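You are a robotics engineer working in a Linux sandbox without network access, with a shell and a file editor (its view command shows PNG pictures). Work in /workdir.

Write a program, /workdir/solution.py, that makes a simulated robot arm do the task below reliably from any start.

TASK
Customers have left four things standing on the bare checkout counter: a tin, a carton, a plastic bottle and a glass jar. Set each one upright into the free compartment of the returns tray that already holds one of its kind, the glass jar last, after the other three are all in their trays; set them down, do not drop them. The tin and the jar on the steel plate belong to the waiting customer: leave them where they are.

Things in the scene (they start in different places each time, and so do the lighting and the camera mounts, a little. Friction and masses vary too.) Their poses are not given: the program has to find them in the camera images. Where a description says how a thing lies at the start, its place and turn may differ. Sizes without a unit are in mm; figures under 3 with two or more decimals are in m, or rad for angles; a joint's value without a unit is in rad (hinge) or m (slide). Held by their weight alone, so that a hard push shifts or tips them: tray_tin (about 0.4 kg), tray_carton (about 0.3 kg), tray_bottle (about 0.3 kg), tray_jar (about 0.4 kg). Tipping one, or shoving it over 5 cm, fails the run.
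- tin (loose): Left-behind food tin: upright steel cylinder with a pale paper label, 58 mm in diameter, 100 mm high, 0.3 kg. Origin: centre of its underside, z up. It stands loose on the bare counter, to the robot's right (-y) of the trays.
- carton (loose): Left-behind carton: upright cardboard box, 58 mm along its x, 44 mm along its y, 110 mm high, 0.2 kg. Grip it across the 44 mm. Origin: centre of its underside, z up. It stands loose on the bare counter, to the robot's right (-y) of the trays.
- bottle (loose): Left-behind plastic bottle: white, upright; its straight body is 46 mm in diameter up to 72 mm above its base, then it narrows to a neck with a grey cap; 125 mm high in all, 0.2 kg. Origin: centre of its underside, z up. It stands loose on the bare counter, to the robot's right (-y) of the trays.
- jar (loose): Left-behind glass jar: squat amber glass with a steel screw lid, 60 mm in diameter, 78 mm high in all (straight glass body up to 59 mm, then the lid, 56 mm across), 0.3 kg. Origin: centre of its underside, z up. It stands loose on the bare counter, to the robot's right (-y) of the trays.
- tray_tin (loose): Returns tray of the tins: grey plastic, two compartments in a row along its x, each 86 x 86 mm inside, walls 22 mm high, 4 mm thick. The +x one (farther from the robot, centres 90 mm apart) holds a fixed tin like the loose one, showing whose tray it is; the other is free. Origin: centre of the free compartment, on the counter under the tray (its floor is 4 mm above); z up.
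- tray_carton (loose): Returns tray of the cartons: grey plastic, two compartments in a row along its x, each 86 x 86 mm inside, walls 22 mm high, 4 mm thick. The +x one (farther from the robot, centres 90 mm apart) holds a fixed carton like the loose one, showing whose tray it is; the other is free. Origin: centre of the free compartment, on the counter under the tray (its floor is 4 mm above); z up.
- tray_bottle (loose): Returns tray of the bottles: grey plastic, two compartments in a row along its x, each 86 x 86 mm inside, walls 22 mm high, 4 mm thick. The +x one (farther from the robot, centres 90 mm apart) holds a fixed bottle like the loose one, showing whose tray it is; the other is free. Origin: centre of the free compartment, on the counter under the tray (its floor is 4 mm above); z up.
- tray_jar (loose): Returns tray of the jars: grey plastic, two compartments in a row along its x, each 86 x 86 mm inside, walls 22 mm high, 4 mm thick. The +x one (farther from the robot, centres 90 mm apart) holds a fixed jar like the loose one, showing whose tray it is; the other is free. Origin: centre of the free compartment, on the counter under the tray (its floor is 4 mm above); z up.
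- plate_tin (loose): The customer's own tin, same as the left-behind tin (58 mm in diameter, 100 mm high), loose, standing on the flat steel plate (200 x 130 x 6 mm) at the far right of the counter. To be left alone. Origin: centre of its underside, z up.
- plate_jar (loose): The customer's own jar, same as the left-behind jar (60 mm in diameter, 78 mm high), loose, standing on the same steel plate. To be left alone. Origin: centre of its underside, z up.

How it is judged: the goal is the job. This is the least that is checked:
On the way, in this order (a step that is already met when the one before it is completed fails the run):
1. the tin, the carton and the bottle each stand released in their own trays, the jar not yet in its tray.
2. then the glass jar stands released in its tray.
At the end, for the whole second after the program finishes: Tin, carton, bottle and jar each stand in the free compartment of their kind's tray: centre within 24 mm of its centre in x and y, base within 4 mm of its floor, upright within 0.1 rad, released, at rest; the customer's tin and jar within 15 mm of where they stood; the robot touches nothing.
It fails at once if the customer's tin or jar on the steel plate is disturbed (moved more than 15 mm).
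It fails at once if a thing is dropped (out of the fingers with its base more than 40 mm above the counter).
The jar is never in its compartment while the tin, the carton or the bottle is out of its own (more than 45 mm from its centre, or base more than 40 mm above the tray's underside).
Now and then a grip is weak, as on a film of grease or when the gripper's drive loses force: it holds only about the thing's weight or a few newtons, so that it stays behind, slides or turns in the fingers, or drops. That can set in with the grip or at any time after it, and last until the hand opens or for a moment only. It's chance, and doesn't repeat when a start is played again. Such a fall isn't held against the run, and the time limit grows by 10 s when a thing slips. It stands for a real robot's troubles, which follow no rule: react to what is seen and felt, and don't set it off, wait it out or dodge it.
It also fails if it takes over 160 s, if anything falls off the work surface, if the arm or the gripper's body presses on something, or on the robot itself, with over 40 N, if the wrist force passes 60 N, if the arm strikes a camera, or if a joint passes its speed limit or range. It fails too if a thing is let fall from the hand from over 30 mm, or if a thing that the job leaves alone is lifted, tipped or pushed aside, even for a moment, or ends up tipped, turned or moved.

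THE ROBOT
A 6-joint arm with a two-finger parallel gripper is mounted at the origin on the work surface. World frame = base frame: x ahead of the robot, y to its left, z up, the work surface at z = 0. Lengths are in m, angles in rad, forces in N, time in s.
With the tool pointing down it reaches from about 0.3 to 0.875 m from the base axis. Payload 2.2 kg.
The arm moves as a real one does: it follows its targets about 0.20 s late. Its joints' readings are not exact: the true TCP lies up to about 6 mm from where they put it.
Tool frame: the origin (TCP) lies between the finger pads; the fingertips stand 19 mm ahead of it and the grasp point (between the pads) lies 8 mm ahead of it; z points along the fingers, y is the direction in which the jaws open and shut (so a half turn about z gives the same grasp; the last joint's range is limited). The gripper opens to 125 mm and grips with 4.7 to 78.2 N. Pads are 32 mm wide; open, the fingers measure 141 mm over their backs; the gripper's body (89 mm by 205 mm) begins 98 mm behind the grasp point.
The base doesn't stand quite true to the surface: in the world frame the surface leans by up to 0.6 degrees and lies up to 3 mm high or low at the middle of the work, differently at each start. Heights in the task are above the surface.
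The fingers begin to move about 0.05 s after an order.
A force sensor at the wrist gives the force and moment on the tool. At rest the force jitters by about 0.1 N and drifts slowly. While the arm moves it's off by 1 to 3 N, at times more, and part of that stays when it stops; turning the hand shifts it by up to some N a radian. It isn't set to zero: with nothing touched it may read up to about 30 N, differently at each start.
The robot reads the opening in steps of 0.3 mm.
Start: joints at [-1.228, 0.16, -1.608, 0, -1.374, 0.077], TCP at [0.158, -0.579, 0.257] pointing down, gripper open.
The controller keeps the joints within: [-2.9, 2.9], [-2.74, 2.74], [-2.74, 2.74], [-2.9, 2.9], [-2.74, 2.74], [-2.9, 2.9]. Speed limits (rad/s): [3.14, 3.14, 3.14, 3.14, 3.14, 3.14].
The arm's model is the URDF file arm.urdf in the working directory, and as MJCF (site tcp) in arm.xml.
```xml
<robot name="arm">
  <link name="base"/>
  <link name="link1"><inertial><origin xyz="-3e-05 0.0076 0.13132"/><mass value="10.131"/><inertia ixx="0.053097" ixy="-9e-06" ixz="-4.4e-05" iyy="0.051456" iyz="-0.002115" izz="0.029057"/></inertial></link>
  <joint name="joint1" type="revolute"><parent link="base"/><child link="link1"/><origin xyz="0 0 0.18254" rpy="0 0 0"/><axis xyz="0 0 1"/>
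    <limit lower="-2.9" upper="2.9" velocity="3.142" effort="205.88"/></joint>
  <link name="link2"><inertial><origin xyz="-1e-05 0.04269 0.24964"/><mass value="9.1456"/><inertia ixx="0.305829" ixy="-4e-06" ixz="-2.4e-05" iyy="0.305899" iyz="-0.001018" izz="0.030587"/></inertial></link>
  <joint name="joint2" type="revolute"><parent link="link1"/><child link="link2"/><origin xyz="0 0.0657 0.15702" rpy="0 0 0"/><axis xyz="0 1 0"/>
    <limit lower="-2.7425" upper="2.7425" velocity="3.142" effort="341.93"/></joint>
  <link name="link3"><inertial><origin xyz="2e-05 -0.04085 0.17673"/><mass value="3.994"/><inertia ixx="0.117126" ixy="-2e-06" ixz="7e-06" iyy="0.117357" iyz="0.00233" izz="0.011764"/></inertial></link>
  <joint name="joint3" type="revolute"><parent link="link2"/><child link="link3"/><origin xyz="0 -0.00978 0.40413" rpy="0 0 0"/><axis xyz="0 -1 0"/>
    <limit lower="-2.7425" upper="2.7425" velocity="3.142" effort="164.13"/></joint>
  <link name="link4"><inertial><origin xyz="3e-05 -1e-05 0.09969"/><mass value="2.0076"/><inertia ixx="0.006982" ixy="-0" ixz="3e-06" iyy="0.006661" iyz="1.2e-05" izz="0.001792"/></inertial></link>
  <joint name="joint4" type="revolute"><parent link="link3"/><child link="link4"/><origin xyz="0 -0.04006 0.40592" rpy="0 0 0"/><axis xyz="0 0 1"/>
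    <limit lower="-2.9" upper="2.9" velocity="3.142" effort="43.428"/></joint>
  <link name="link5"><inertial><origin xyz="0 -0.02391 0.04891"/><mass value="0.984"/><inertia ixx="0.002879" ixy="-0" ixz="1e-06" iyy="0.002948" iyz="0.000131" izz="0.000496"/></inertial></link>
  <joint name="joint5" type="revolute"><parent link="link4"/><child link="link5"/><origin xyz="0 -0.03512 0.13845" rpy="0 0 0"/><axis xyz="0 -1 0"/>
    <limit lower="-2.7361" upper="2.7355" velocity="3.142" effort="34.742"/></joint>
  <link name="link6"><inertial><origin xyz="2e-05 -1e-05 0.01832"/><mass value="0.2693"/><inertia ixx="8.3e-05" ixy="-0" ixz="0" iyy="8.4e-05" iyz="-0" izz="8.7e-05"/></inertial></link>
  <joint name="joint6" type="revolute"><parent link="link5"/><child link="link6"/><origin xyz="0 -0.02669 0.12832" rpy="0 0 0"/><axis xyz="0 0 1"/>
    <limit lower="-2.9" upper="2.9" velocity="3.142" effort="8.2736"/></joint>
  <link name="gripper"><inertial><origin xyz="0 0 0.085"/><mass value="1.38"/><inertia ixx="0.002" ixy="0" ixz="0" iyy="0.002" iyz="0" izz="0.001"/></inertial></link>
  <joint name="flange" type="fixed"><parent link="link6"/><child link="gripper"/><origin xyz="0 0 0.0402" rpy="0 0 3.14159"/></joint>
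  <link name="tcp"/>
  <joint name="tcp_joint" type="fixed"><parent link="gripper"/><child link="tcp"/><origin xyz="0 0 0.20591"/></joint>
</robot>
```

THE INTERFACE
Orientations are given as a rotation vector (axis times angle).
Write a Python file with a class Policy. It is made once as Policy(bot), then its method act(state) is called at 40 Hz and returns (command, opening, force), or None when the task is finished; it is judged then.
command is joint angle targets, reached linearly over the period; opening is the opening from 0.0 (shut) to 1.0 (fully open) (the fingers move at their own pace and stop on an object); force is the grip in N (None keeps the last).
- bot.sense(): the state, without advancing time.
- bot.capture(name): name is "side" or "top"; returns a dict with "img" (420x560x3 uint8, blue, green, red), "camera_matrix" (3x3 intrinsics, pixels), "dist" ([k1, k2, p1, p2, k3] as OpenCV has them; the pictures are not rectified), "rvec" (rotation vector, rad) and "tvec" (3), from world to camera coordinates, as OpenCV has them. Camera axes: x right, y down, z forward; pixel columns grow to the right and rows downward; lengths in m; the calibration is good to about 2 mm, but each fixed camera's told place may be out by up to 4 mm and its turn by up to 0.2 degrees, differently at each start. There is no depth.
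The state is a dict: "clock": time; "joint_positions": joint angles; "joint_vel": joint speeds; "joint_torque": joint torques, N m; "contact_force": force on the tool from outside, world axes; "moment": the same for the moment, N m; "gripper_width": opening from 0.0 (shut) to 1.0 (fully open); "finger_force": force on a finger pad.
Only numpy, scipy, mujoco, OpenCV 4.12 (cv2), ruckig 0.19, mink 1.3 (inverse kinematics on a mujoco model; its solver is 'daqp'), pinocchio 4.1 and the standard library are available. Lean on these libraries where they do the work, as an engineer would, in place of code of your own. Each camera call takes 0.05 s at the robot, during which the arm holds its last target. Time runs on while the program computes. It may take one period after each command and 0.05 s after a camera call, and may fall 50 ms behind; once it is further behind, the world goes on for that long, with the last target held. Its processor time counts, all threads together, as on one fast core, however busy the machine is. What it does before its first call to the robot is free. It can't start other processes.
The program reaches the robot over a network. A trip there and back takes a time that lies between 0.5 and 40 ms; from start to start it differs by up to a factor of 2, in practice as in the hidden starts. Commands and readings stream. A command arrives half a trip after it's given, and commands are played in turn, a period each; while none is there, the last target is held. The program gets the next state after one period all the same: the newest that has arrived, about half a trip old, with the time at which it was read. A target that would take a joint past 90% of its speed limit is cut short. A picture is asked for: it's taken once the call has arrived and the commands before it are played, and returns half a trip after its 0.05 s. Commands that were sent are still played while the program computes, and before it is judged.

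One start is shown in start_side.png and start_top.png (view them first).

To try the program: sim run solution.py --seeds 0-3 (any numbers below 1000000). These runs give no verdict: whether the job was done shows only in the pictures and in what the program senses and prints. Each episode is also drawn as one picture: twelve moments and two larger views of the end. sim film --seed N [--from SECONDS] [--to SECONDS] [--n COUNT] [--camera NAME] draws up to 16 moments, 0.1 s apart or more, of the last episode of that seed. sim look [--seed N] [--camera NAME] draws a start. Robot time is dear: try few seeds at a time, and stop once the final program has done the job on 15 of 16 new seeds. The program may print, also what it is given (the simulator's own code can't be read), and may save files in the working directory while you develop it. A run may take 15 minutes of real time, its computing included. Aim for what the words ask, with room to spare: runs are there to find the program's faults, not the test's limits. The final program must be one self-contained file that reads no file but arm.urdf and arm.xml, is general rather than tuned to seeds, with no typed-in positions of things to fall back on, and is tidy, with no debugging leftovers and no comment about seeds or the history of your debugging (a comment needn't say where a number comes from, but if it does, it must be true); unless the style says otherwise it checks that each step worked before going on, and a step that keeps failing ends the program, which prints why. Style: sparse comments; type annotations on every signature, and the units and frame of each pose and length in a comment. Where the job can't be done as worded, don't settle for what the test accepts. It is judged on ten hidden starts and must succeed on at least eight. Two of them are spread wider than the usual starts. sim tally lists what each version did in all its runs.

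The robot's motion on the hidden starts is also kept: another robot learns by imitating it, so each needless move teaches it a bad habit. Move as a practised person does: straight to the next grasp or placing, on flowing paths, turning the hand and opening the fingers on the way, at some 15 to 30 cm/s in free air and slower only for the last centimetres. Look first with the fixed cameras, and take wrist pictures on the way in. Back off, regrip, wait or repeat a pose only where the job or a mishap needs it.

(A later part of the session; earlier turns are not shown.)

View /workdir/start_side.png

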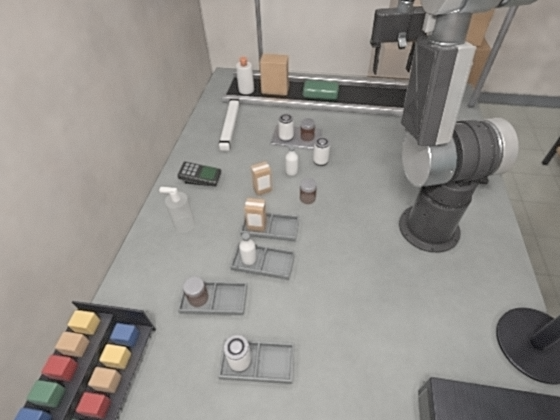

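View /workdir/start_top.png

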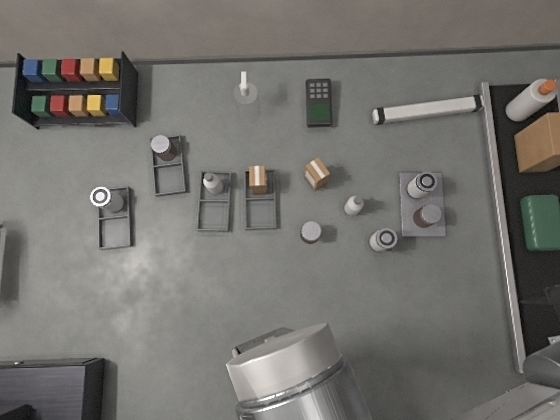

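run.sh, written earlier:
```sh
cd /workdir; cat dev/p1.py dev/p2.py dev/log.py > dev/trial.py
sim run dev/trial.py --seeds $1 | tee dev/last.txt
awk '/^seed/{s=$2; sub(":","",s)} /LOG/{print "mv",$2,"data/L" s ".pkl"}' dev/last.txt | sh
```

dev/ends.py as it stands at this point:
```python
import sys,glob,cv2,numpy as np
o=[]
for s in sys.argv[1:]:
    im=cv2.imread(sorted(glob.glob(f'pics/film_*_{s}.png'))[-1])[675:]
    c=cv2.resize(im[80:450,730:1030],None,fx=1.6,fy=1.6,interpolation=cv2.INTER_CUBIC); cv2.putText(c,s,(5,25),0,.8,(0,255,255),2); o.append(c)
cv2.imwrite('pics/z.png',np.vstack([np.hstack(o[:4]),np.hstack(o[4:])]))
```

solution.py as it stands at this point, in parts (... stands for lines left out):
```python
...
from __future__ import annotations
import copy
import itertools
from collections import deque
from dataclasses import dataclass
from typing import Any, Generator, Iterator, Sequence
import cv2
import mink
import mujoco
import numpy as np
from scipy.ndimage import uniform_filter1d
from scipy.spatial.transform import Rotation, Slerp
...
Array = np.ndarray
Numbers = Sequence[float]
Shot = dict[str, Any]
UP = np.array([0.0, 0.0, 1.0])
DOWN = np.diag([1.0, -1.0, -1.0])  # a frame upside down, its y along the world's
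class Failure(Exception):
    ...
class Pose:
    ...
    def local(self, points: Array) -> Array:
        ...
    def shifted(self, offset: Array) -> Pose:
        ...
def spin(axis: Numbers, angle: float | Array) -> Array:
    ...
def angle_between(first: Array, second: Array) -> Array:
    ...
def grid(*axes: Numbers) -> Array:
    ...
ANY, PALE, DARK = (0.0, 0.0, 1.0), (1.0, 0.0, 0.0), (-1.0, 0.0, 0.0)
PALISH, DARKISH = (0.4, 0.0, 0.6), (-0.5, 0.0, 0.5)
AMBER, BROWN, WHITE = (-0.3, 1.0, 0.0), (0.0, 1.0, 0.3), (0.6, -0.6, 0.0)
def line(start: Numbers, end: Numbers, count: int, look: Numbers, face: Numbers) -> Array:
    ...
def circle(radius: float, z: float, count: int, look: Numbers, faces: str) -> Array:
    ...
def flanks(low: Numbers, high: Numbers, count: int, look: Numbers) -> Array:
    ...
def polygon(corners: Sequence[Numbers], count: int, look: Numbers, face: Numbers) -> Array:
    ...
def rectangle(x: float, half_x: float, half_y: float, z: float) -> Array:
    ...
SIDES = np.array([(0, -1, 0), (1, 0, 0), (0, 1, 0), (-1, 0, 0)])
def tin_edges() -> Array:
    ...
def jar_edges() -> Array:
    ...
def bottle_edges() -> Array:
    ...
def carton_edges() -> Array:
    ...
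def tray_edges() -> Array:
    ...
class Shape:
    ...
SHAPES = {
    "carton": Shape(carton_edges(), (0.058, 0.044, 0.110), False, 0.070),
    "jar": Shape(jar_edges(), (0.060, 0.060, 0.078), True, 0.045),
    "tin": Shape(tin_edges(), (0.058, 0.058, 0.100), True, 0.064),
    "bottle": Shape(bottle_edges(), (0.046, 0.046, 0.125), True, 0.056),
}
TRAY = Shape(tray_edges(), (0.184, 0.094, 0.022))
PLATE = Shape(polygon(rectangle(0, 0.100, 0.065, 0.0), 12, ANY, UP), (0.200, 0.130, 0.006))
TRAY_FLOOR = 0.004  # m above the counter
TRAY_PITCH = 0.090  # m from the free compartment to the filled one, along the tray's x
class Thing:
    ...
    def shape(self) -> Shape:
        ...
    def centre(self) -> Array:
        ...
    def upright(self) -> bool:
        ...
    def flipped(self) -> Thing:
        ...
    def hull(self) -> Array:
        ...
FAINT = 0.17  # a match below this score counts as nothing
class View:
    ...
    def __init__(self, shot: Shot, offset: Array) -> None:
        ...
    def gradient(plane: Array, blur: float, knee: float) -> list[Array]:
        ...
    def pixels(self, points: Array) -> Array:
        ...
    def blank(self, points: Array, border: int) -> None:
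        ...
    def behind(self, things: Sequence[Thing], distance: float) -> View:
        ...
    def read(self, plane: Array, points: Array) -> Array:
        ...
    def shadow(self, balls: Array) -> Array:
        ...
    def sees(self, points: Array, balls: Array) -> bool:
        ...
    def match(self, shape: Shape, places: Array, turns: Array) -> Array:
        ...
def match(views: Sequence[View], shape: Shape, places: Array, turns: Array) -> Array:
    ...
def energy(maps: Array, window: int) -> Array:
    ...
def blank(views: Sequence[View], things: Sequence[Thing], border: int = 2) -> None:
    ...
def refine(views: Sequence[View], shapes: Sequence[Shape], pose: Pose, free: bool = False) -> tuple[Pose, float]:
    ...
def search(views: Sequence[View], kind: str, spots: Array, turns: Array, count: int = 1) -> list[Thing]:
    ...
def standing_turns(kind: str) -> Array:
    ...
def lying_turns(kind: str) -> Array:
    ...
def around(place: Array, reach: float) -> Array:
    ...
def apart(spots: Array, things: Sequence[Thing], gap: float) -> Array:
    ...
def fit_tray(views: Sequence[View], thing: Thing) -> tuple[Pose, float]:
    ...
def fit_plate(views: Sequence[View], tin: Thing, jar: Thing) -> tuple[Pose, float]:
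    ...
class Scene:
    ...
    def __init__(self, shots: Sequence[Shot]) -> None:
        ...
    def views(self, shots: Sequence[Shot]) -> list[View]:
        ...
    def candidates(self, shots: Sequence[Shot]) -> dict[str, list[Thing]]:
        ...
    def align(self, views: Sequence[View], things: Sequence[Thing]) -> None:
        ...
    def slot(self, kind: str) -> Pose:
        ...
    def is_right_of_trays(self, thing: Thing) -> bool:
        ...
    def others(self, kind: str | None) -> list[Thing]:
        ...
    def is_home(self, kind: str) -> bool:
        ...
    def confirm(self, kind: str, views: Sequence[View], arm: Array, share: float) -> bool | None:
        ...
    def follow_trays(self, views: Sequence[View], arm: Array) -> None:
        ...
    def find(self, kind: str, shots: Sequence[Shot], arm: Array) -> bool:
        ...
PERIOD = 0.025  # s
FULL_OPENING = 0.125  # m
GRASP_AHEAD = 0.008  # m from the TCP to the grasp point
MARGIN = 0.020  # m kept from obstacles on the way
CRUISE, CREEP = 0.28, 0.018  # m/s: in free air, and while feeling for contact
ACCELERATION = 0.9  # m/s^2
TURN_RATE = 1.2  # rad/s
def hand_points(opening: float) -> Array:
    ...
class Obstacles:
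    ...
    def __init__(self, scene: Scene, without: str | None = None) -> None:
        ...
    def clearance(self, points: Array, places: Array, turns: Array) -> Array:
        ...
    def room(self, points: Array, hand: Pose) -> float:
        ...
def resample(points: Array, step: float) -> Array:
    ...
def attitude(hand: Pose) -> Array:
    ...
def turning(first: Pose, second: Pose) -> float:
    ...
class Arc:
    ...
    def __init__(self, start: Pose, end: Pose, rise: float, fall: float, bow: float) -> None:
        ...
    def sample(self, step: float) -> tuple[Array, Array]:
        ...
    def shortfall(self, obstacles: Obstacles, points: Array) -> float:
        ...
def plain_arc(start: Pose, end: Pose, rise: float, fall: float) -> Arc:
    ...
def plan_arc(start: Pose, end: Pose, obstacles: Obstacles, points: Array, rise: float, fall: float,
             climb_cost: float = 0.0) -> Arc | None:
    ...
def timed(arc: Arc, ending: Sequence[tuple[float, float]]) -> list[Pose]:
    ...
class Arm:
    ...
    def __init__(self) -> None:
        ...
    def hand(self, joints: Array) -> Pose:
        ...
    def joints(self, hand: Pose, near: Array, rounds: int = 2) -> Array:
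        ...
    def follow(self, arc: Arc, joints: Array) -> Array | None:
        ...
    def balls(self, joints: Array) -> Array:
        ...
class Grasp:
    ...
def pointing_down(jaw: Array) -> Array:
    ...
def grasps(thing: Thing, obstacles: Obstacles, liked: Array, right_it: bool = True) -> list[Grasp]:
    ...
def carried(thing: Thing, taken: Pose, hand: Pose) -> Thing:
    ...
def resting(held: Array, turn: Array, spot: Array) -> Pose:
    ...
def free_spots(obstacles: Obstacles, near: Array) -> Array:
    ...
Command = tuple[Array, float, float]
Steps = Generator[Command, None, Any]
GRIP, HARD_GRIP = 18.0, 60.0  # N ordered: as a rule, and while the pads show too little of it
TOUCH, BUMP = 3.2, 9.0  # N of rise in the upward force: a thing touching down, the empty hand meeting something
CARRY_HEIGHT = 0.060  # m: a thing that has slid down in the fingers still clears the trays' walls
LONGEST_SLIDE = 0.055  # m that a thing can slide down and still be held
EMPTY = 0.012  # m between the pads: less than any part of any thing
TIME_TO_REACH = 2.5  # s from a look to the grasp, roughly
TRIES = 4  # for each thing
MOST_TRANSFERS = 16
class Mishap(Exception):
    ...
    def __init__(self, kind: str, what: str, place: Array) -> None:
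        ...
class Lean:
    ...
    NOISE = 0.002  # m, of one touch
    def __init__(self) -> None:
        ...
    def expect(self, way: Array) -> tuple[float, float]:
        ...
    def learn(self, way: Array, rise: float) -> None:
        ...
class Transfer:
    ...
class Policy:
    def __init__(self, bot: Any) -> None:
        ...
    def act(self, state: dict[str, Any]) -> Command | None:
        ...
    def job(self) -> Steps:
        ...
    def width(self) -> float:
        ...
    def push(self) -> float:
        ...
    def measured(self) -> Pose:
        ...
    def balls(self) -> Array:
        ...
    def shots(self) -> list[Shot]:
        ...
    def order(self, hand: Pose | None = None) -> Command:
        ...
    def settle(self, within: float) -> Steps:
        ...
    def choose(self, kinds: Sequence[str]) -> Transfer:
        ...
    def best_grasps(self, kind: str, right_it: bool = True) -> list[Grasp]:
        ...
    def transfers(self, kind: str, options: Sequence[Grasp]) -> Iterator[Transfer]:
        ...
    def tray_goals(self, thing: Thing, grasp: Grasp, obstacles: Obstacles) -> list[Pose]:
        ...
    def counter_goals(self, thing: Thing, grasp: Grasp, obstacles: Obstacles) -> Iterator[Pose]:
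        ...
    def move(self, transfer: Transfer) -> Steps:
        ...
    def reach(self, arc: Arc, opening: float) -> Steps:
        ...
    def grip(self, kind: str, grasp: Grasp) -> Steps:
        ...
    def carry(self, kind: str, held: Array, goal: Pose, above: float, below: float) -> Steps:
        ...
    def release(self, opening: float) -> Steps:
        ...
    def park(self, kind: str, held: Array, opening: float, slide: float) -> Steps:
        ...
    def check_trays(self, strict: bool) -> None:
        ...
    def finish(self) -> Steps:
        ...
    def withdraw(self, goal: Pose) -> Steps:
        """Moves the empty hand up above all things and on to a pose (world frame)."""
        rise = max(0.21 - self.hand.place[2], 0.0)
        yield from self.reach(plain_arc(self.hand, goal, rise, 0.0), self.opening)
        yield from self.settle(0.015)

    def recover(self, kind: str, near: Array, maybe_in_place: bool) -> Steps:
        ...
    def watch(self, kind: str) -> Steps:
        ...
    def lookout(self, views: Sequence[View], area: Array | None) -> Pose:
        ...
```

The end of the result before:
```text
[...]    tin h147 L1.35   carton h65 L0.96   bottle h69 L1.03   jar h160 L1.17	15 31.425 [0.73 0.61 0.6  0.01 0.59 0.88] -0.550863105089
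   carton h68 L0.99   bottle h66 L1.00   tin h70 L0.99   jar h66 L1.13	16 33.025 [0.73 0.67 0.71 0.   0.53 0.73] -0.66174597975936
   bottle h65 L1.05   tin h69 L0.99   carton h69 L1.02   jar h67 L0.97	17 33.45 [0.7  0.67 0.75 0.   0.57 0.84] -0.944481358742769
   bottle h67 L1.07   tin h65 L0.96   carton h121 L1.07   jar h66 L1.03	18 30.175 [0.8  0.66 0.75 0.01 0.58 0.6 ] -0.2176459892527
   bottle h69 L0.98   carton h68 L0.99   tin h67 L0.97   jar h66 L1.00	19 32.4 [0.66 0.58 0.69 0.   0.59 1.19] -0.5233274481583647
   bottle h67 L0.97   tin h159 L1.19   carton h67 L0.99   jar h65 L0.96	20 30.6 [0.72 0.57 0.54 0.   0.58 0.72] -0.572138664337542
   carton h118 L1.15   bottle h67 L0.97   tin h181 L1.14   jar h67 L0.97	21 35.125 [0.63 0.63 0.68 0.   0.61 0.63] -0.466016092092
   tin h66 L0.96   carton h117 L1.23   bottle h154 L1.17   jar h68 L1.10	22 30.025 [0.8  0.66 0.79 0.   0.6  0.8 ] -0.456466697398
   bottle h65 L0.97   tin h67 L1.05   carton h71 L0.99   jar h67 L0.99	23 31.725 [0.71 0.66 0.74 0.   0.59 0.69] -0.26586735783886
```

```bash
cd /workdir; python - <<'E'
s=open('dev/p2.py').read()
a='''        yield from self.reach(plain_arc(self.hand, goal, rise, 0.0), self.opening)
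'''
assert a in s
s=s.replace(a,'''        arc = plain_arc(self.hand, goal, rise, 0.0)
        arc.swing = (arc.swing[0], min(arc.swing[1], arc.swing[0] + 0.25))  # a tilted hand is straightened early
        yield from self.reach(arc, self.opening)
''')
open('dev/p2.py','w').write(s)
E
cat dev/p1.py dev/p2.py > solution.py; awk 'length>120{print FNR}' solution.py
for f in 0 1; do OMP_NUM_THREADS=1 python dev/t14.py $f > dev/o$f.txt & done; wait; cat dev/o0.txt dev/o1.txt | grep found
if ! grep -q FAIL dev/o0.txt dev/o1.txt; then echo '{"verb":0,"kinds":["tin","carton","bottle","jar"],"n":1,"frac":[0.4,0.9],"ticks":[7]}' > dev/cfg.json; bash dev/run.sh 30-33 | grep -v -e LOG -e ticks; fi
```

```text
12 carton found True: -> up 1.0 vmax 1.4 [q6 2.64 hid 0.01] -> up 1.0 vmax 1.5 [q3 2.23 hid 0.03] home True
13 jar found True: -> up 0.0 vmax 1.1 [q3 2.37 hid 0.05] -> up 1.0 vmax 1.4 [q6 2.59 hid 0.00] -> up 1.0 vmax 1.7 [q3 1.86 hid 0.00] home True
16 tin found True: -> up 1.0 vmax 2.0 [q6 2.68 hid 0.00] -> up 1.0 vmax 0.7 [q3 1.91 hid 0.00] home True
18 bottle found True: -> up 1.0 vmax 1.9 [q6 2.73 hid 0.00] -> up 1.0 vmax 0.8 [q3 1.86 hid 0.00] home True
19 bottle found True: -> up -0.4 vmax 0.9 [q3 2.28 hid 0.00] -> up 1.0 vmax 1.4 [q6 2.47 hid 0.05] -> up 1.0 vmax 1.8 [q3 1.86 hid 0.00] home True
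12 carton found True: -> up 1.0 vmax 1.4 [q6 2.64 hid 0.00] -> up 1.0 vmax 1.7 [q3 2.23 hid 0.00] home True
13 jar found True: -> up 0.0 vmax 1.1 [q3 2.37 hid 0.00] -> up 1.0 vmax 1.6 [q6 2.59 hid 0.00] -> up 1.0 vmax 1.3 [q3 2.10 hid 0.00] home True
16 tin found True: -> up 1.0 vmax 2.0 [q6 2.68 hid 0.00] -> up 1.0 vmax 0.8 [q3 2.02 hid 0.00] home True
18 bottle found True: -> up 1.0 vmax 1.9 [q6 2.73 hid 0.00] -> up 1.0 vmax 0.8 [q3 2.09 hid 0.00] home True
19 bottle found True: -> up -0.4 vmax 0.9 [q3 2.28 hid 0.00] -> up 1.0 vmax 1.4 [q6 2.47 hid 0.00] -> up 1.0 vmax 1.3 [q3 2.08 hid 0.00] home True
seed 30: ran (42.52 s, 1.31 s of it while the program computed)
  peaks (forces smoothed over 0.04 s; joint_speed as a share of its limit): {'wrist_N': 12.24, 'joint_speed': 0.24}
  printed:
      inject jar 28.5 [ 0.603 -0.025  0.187]
    31.8 s: the jar slipped in the fingers.
      find jar True [0.649 0.089 0.041] [0. 0. 1.] 0.67/0.62
    Done: all four things stand in their trays.
seed 31: ran (36.98 s, 2.56 s of it while the program computed)
  peaks (forces smoothed over 0.04 s; joint_speed as a share of its limit): {'wrist_N': 18.07, 'joint_speed': 0.23}
  printed:
      inject carton 17.9 [0.497 0.049 0.142]
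    18.3 s: the carton slipped in the fingers.
      find carton True [0.605 0.065 0.046] [-0.93 -0.11 -0.36] 0.45/0.51
    24.7 s: the carton slipped in the fingers.
      find carton True [0.605 0.066 0.044] [-0.93 -0.11 -0.36] 0.47/0.51
    30.2 s: the carton could not be gripped firmly.
      find carton True [0.599 0.066 0.058] [-0.93 -0.11 -0.36] 0.48/0.51
    35.7 s: the carton could not be gripped firmly.
    Stopped: the carton could not be gripped firmly, and 4 tries with it have failed.
seed 32: ran (26.02 s, 1.31 s of it while the program computed)
  peaks (forces smoothed over 0.04 s; joint_speed as a share of its limit): {'wrist_N': 14.75, 'joint_speed': 0.32}
  printed:
      inject tin 21.1 [0.525 0.137 0.2  ]
    21.6 s: the tin slipped in the fingers.
      find tin True [0.584 0.096 0.031] [ 0.41 -0.91  0.  ] 0.38/0.68
    Stopped: there is no clear way to take the tin.
seed 33: ran (38.21 s, 1.23 s of it while the program computed)
  peaks (forces smoothed over 0.04 s; joint_speed as a share of its limit): {'wrist_N': 15.37, 'joint_speed': 0.49}
  printed:
      inject jar 26.4 [0.509 0.268 0.181]
    26.9 s: the jar slipped in the fingers.
      find jar True [0.515 0.302 0.041] [0. 0. 1.] 0.55/0.63
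    Done: all four things stand in their trays.
seed 30 drawn, picture: /workdir/pics/film_63_30.png
seed 31 drawn, picture: /workdir/pics/film_63_31.png
seed 32 drawn, picture: /workdir/pics/film_63_32.png
seed 33 drawn, picture: /workdir/pics/film_63_33.png
4 run
```

```bash
cd /workdir; cp data/L3[12].pkl data/keep; python - <<'E'
import pickle,cv2,numpy as np
o=[]
for s in (31,32):
    L,sh=pickle.load(open(f'data/L{s}.pkl','rb')); print(s,[round(x[1],1) for x in sh[::2]])
    c=lambda i,x,y:cv2.resize(sh[i][2]['img'][y-55:y+55,x-60:x+60],None,fx=4,fy=4,interpolation=cv2.INTER_CUBIC)
    o+= [c(-2,255,180),c(-1,250,230)]
cv2.imwrite('pics/z.png',np.hstack(o))
L,_=pickle.load(open('data/L31.pkl','rb'))
for l in L[::3]:
    if 23<l[0]['clock']<25 or 29<l[0]['clock']<30.3: print('%.2f w %.1f ff %.0f %s'%(l[0]['clock'],l[0]['gripper_width']*125,l[0]['finger_force'],l[2]))
E
```

View /workdir/pics/z.png

```text
31 [0.1, 10.3, 15.8, 20.5, 26.9, 32.2]
32 [0.1, 12.2, 18.8, 23.8, 24.6]
23.07 w 76.1 ff 0 move/reach
23.15 w 76.1 ff 0 move/reach
23.23 w 76.1 ff 0 move/reach
23.30 w 76.1 ff 0 move/grip/settle
23.38 w 76.1 ff 0 move/grip/settle
23.45 w 76.1 ff 0 move/grip/settle
23.52 w 76.1 ff 0 move/grip
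23.60 w 72.8 ff 0 move/grip
23.68 w 59.8 ff 16 move/grip
23.75 w 57.2 ff 17 move/grip
23.82 w 57.2 ff 17 move/carry
23.90 w 53.6 ff 17 move/carry
23.98 w 53.1 ff 19 move/park
24.05 w 52.6 ff 15 move/park
24.12 w 48.4 ff 15 move/park
24.20 w 46.3 ff 14 move/park/carry
24.27 w 45.6 ff 14 move/park/carry
24.35 w 45.1 ff 14 move/park/carry
24.43 w 43.2 ff 14 move/park/carry
24.50 w 36.2 ff 13 move/park
24.57 w 21.0 ff 14 move/park
24.65 w 10.1 ff 14 move/park/release
24.73 w 6.7 ff 1 recover/withdraw/reach
24.80 w 19.7 ff 0 recover/withdraw/reach
24.88 w 38.6 ff 0 recover/withdraw/reach
24.95 w 59.0 ff 0 recover/withdraw/reach
29.02 w 76.1 ff 0 move/reach
29.10 w 76.1 ff 0 move/reach
29.18 w 76.1 ff 0 move/reach
29.25 w 76.1 ff 0 move/reach
29.32 w 76.1 ff 0 move/reach
29.40 w 76.1 ff 0 move/reach
29.48 w 76.1 ff 0 move/reach
29.55 w 76.1 ff 0 move/grip/settle
29.62 w 76.1 ff 0 move/grip/settle
29.70 w 76.1 ff 0 move/grip
29.77 w 75.6 ff 0 move/grip
29.85 w 64.2 ff 18 move/grip
29.93 w 64.0 ff 17 move/grip
30.00 w 67.1 ff 0 move/grip
30.07 w 74.1 ff 0 move/grip
30.15 w 75.6 ff 0 move/grip
30.23 w 75.9 ff 0 recover/withdraw/reach
```

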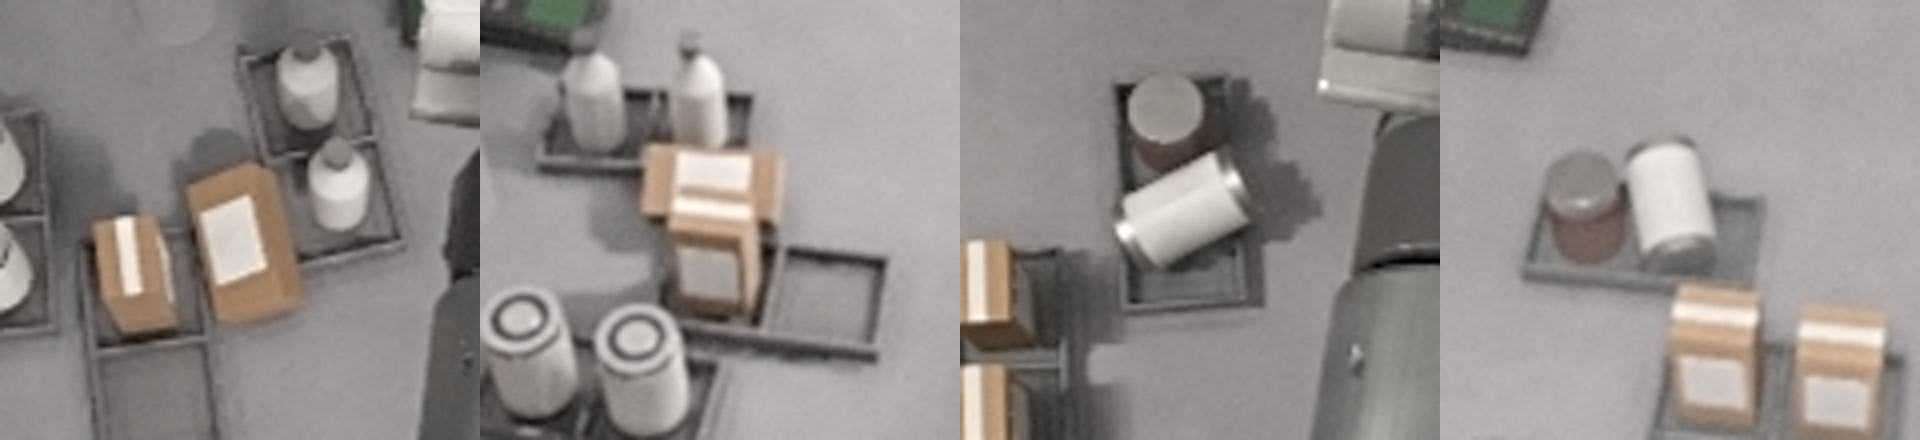

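```bash
cd /workdir; cat dev/p1.py dev/p2.py | cmp - solution.py && sim run solution.py --seeds 200-215 | grep -v -e drawn -e printed: | sed 's/(forces smoothed.*limit)//'; sim tally solution.py | tail -3
python - <<'E'
import glob,cv2,numpy as np
o=[]
for s in range(200,216):
    im=cv2.imread(sorted(glob.glob(f'pics/film_*_{s}.png'))[-1])[675:]
    c=np.hstack([im[100:330,50:540],cv2.resize(im[80:450,730:1030],(186,230),interpolation=cv2.INTER_AREA)]); cv2.putText(c,str(s),(5,20),0,.7,(0,255,255),2); o.append(c)
for h in (0,1): cv2.imwrite(f'pics/end{h}.png',cv2.resize(np.vstack([np.hstack(o[h*8+i:h*8+i+2]) for i in range(0,8,2)]),None,fx=1.45,fy=1.45,interpolation=cv2.INTER_CUBIC))
E
```

View /workdir/pics/end0.png

View /workdir/pics/end1.png

```text
seed 200: ran (32.32 s, 1.1 s of it while the program computed)
  peaks : {'wrist_N': 13.24, 'joint_speed': 0.22}
    Done: all four things stand in their trays.
seed 201: ran (33.39 s, 0.9 s of it while the program computed)
  peaks : {'wrist_N': 11.18, 'joint_speed': 0.25}
    Done: all four things stand in their trays.
seed 202: ran (39.96 s, 2.08 s of it while the program computed)
  peaks : {'wrist_N': 22.03, 'joint_speed': 0.24}
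    17.6 s: the carton touched down too high to be let go in its tray.
    Done: all four things stand in their trays.
seed 203: ran (38.45 s, 1.1 s of it while the program computed)
  peaks : {'wrist_N': 11.84, 'joint_speed': 0.25}
    28.1 s: the jar slipped in the fingers.
    Done: all four things stand in their trays.
seed 204: ran (32.02 s, 0.87 s of it while the program computed)
  peaks : {'wrist_N': 10.94, 'joint_speed': 0.24}
    Done: all four things stand in their trays.
seed 205: ran (34.65 s, 1.16 s of it while the program computed)
  peaks : {'wrist_N': 13.05, 'joint_speed': 0.29}
    Done: all four things stand in their trays.
seed 206: ran (32.07 s, 0.68 s of it while the program computed)
  peaks : {'wrist_N': 12.24, 'joint_speed': 0.38}
    Done: all four things stand in their trays.
seed 207: ran (32.42 s, 0.78 s of it while the program computed)
  peaks : {'wrist_N': 13.02, 'joint_speed': 0.53}
    Done: all four things stand in their trays.
seed 208: ran (33.73 s, 1.06 s of it while the program computed)
  peaks : {'wrist_N': 11.75, 'joint_speed': 0.41}
    Done: all four things stand in their trays.
seed 209: ran (31.7 s, 0.76 s of it while the program computed)
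  peaks : {'wrist_N': 11.14, 'joint_speed': 0.38}
    Done: all four things stand in their trays.
seed 210: ran (42.74 s, 1.1 s of it while the program computed)
  peaks : {'wrist_N': 13.03, 'joint_speed': 0.33}
    25.8 s: the tin touched down too high to be let go in its tray.
    Done: all four things stand in their trays.
seed 211: ran (32.79 s, 0.99 s of it while the program computed)
  peaks : {'wrist_N': 16.78, 'joint_speed': 0.26}
    Done: all four things stand in their trays.
seed 212: ran (33.93 s, 1.01 s of it while the program computed)
  peaks : {'wrist_N': 14.25, 'joint_speed': 0.27}
    Done: all four things stand in their trays.
seed 213: ran (38.81 s, 0.99 s of it while the program computed)
  peaks : {'wrist_N': 14.32, 'joint_speed': 0.26}
    11.0 s: the carton slipped in the fingers.
    29.1 s: the jar slipped in the fingers.
    Done: all four things stand in their trays.
seed 214: ran (30.75 s, 1.22 s of it while the program computed)
  peaks : {'wrist_N': 11.07, 'joint_speed': 0.26}
    Done: all four things stand in their trays.
seed 215: ran (34.74 s, 1.19 s of it while the program computed)
  peaks : {'wrist_N': 10.79, 'joint_speed': 0.24}
    Done: all four things stand in their trays.
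16 run
version 9, dev/trial.py: 2 runs, on seeds 100-101; peak wrist force 15 N, highest fall 1 mm, largest shift of a thing to be left alone 0 mm
version 10, dev/trial.py: 4 runs, on seeds 30-33; peak wrist force 18 N, highest fall 79 mm, largest shift of a thing to be left alone 0 mm
version 11, solution.py as it stands: 16 runs, on seeds 200-215; peak wrist force 22 N, highest fall 0 mm, largest shift of a thing to be left alone 0 mm
```

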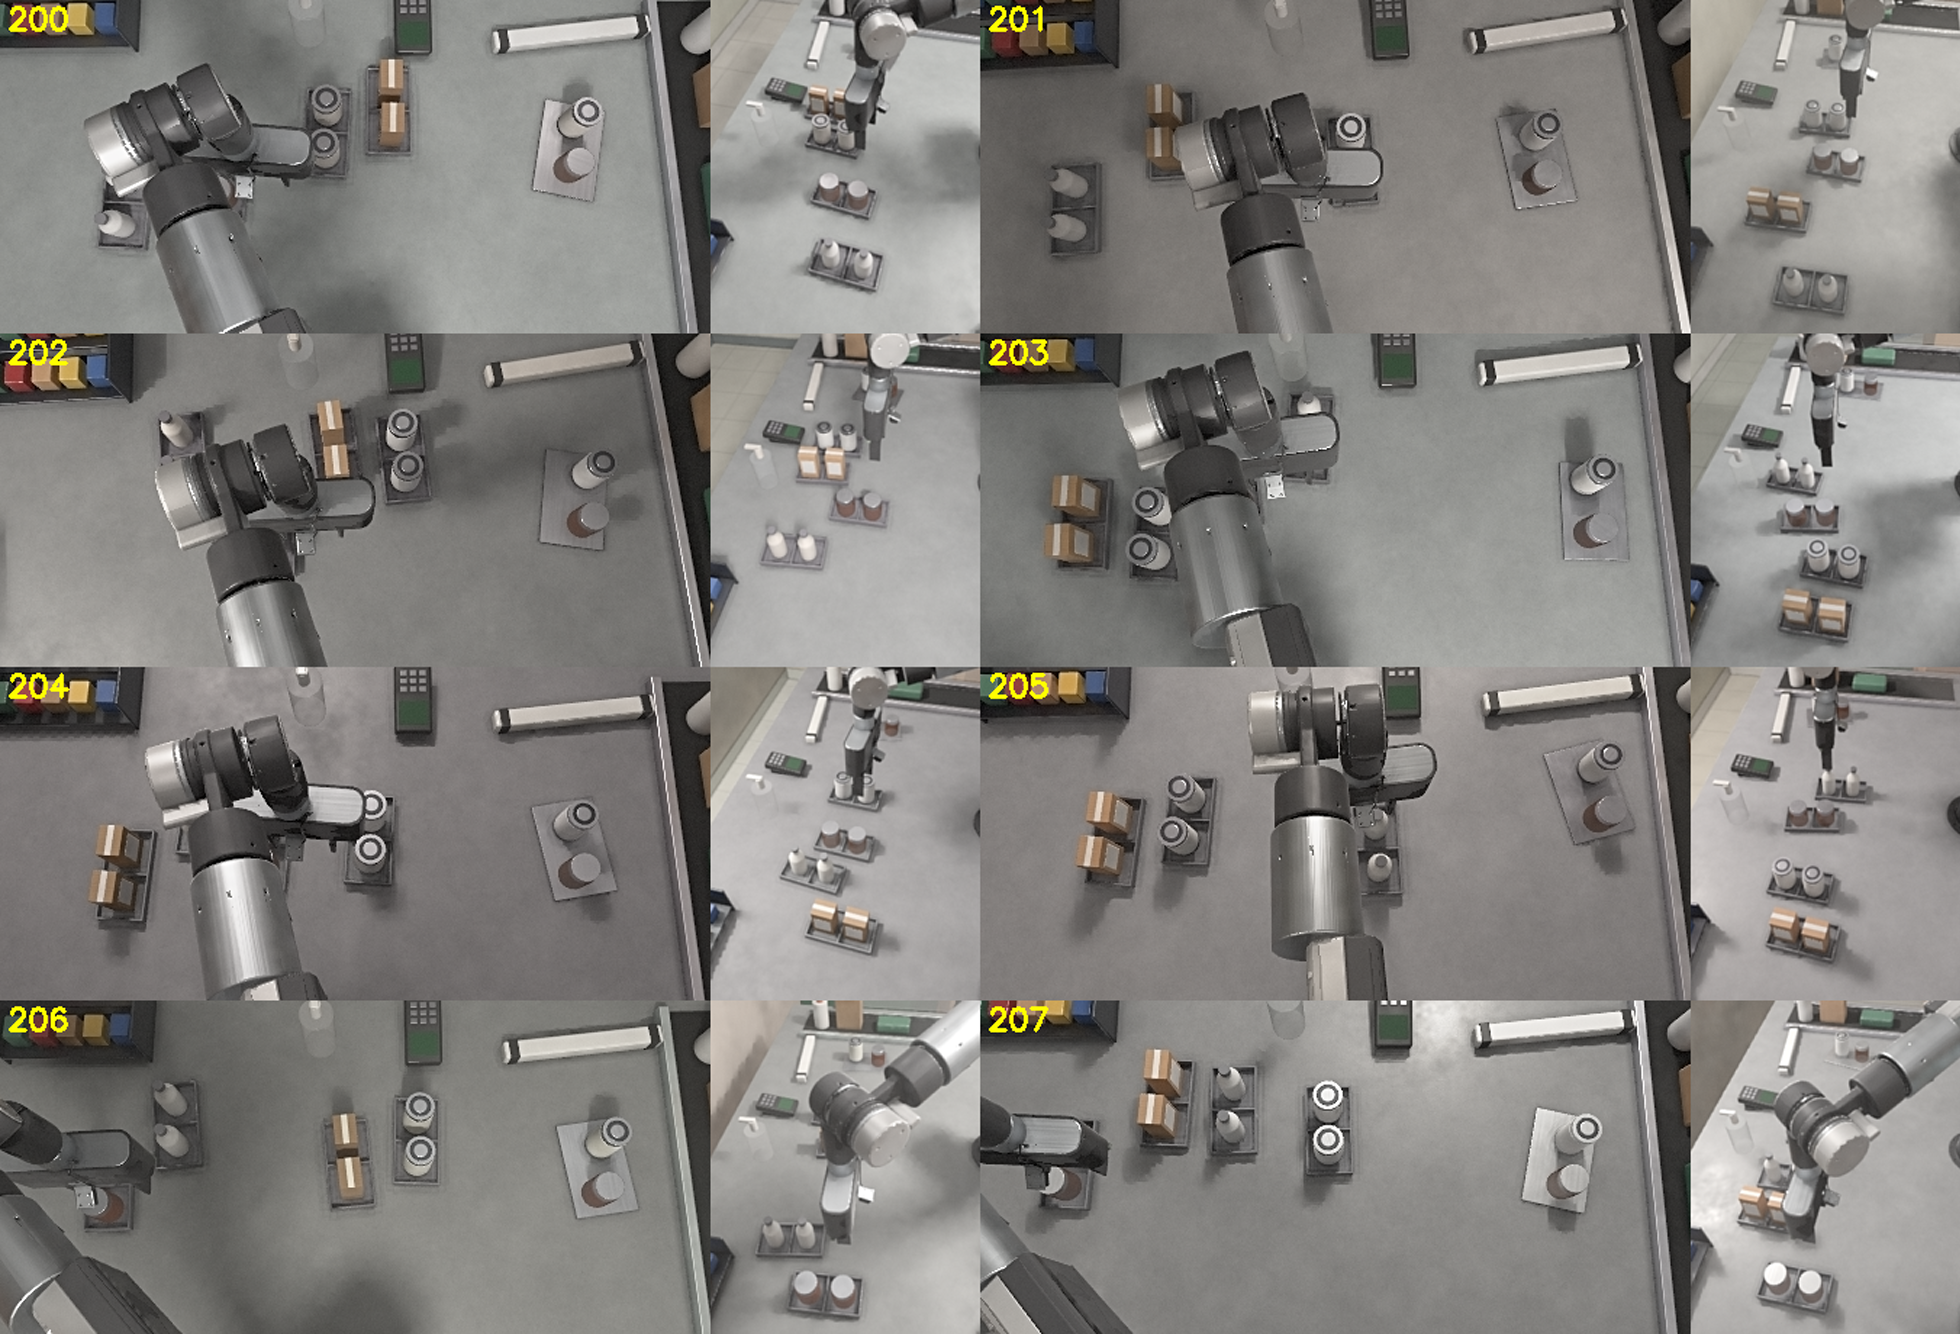

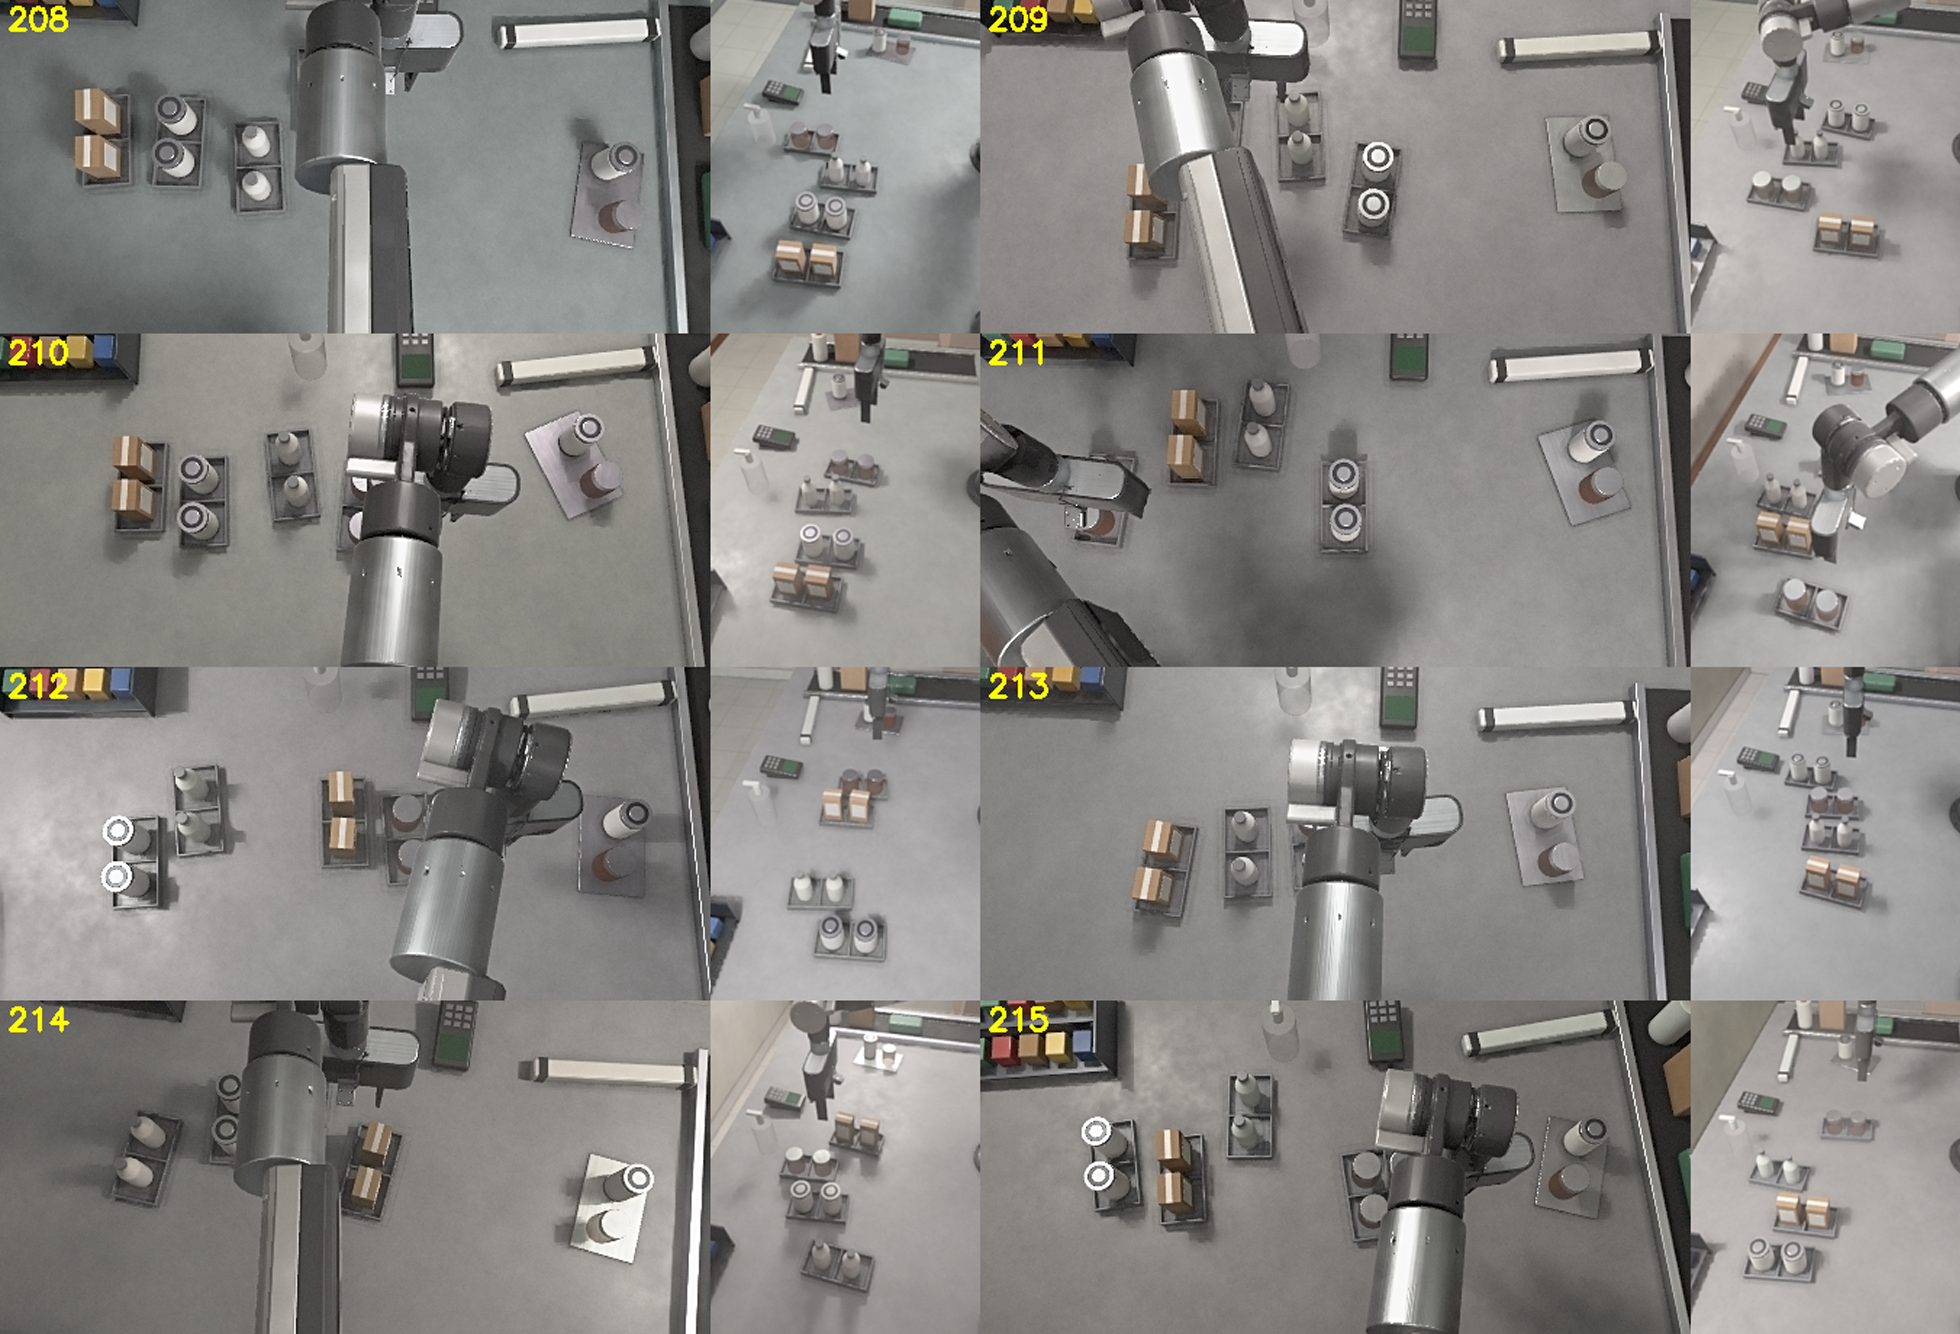

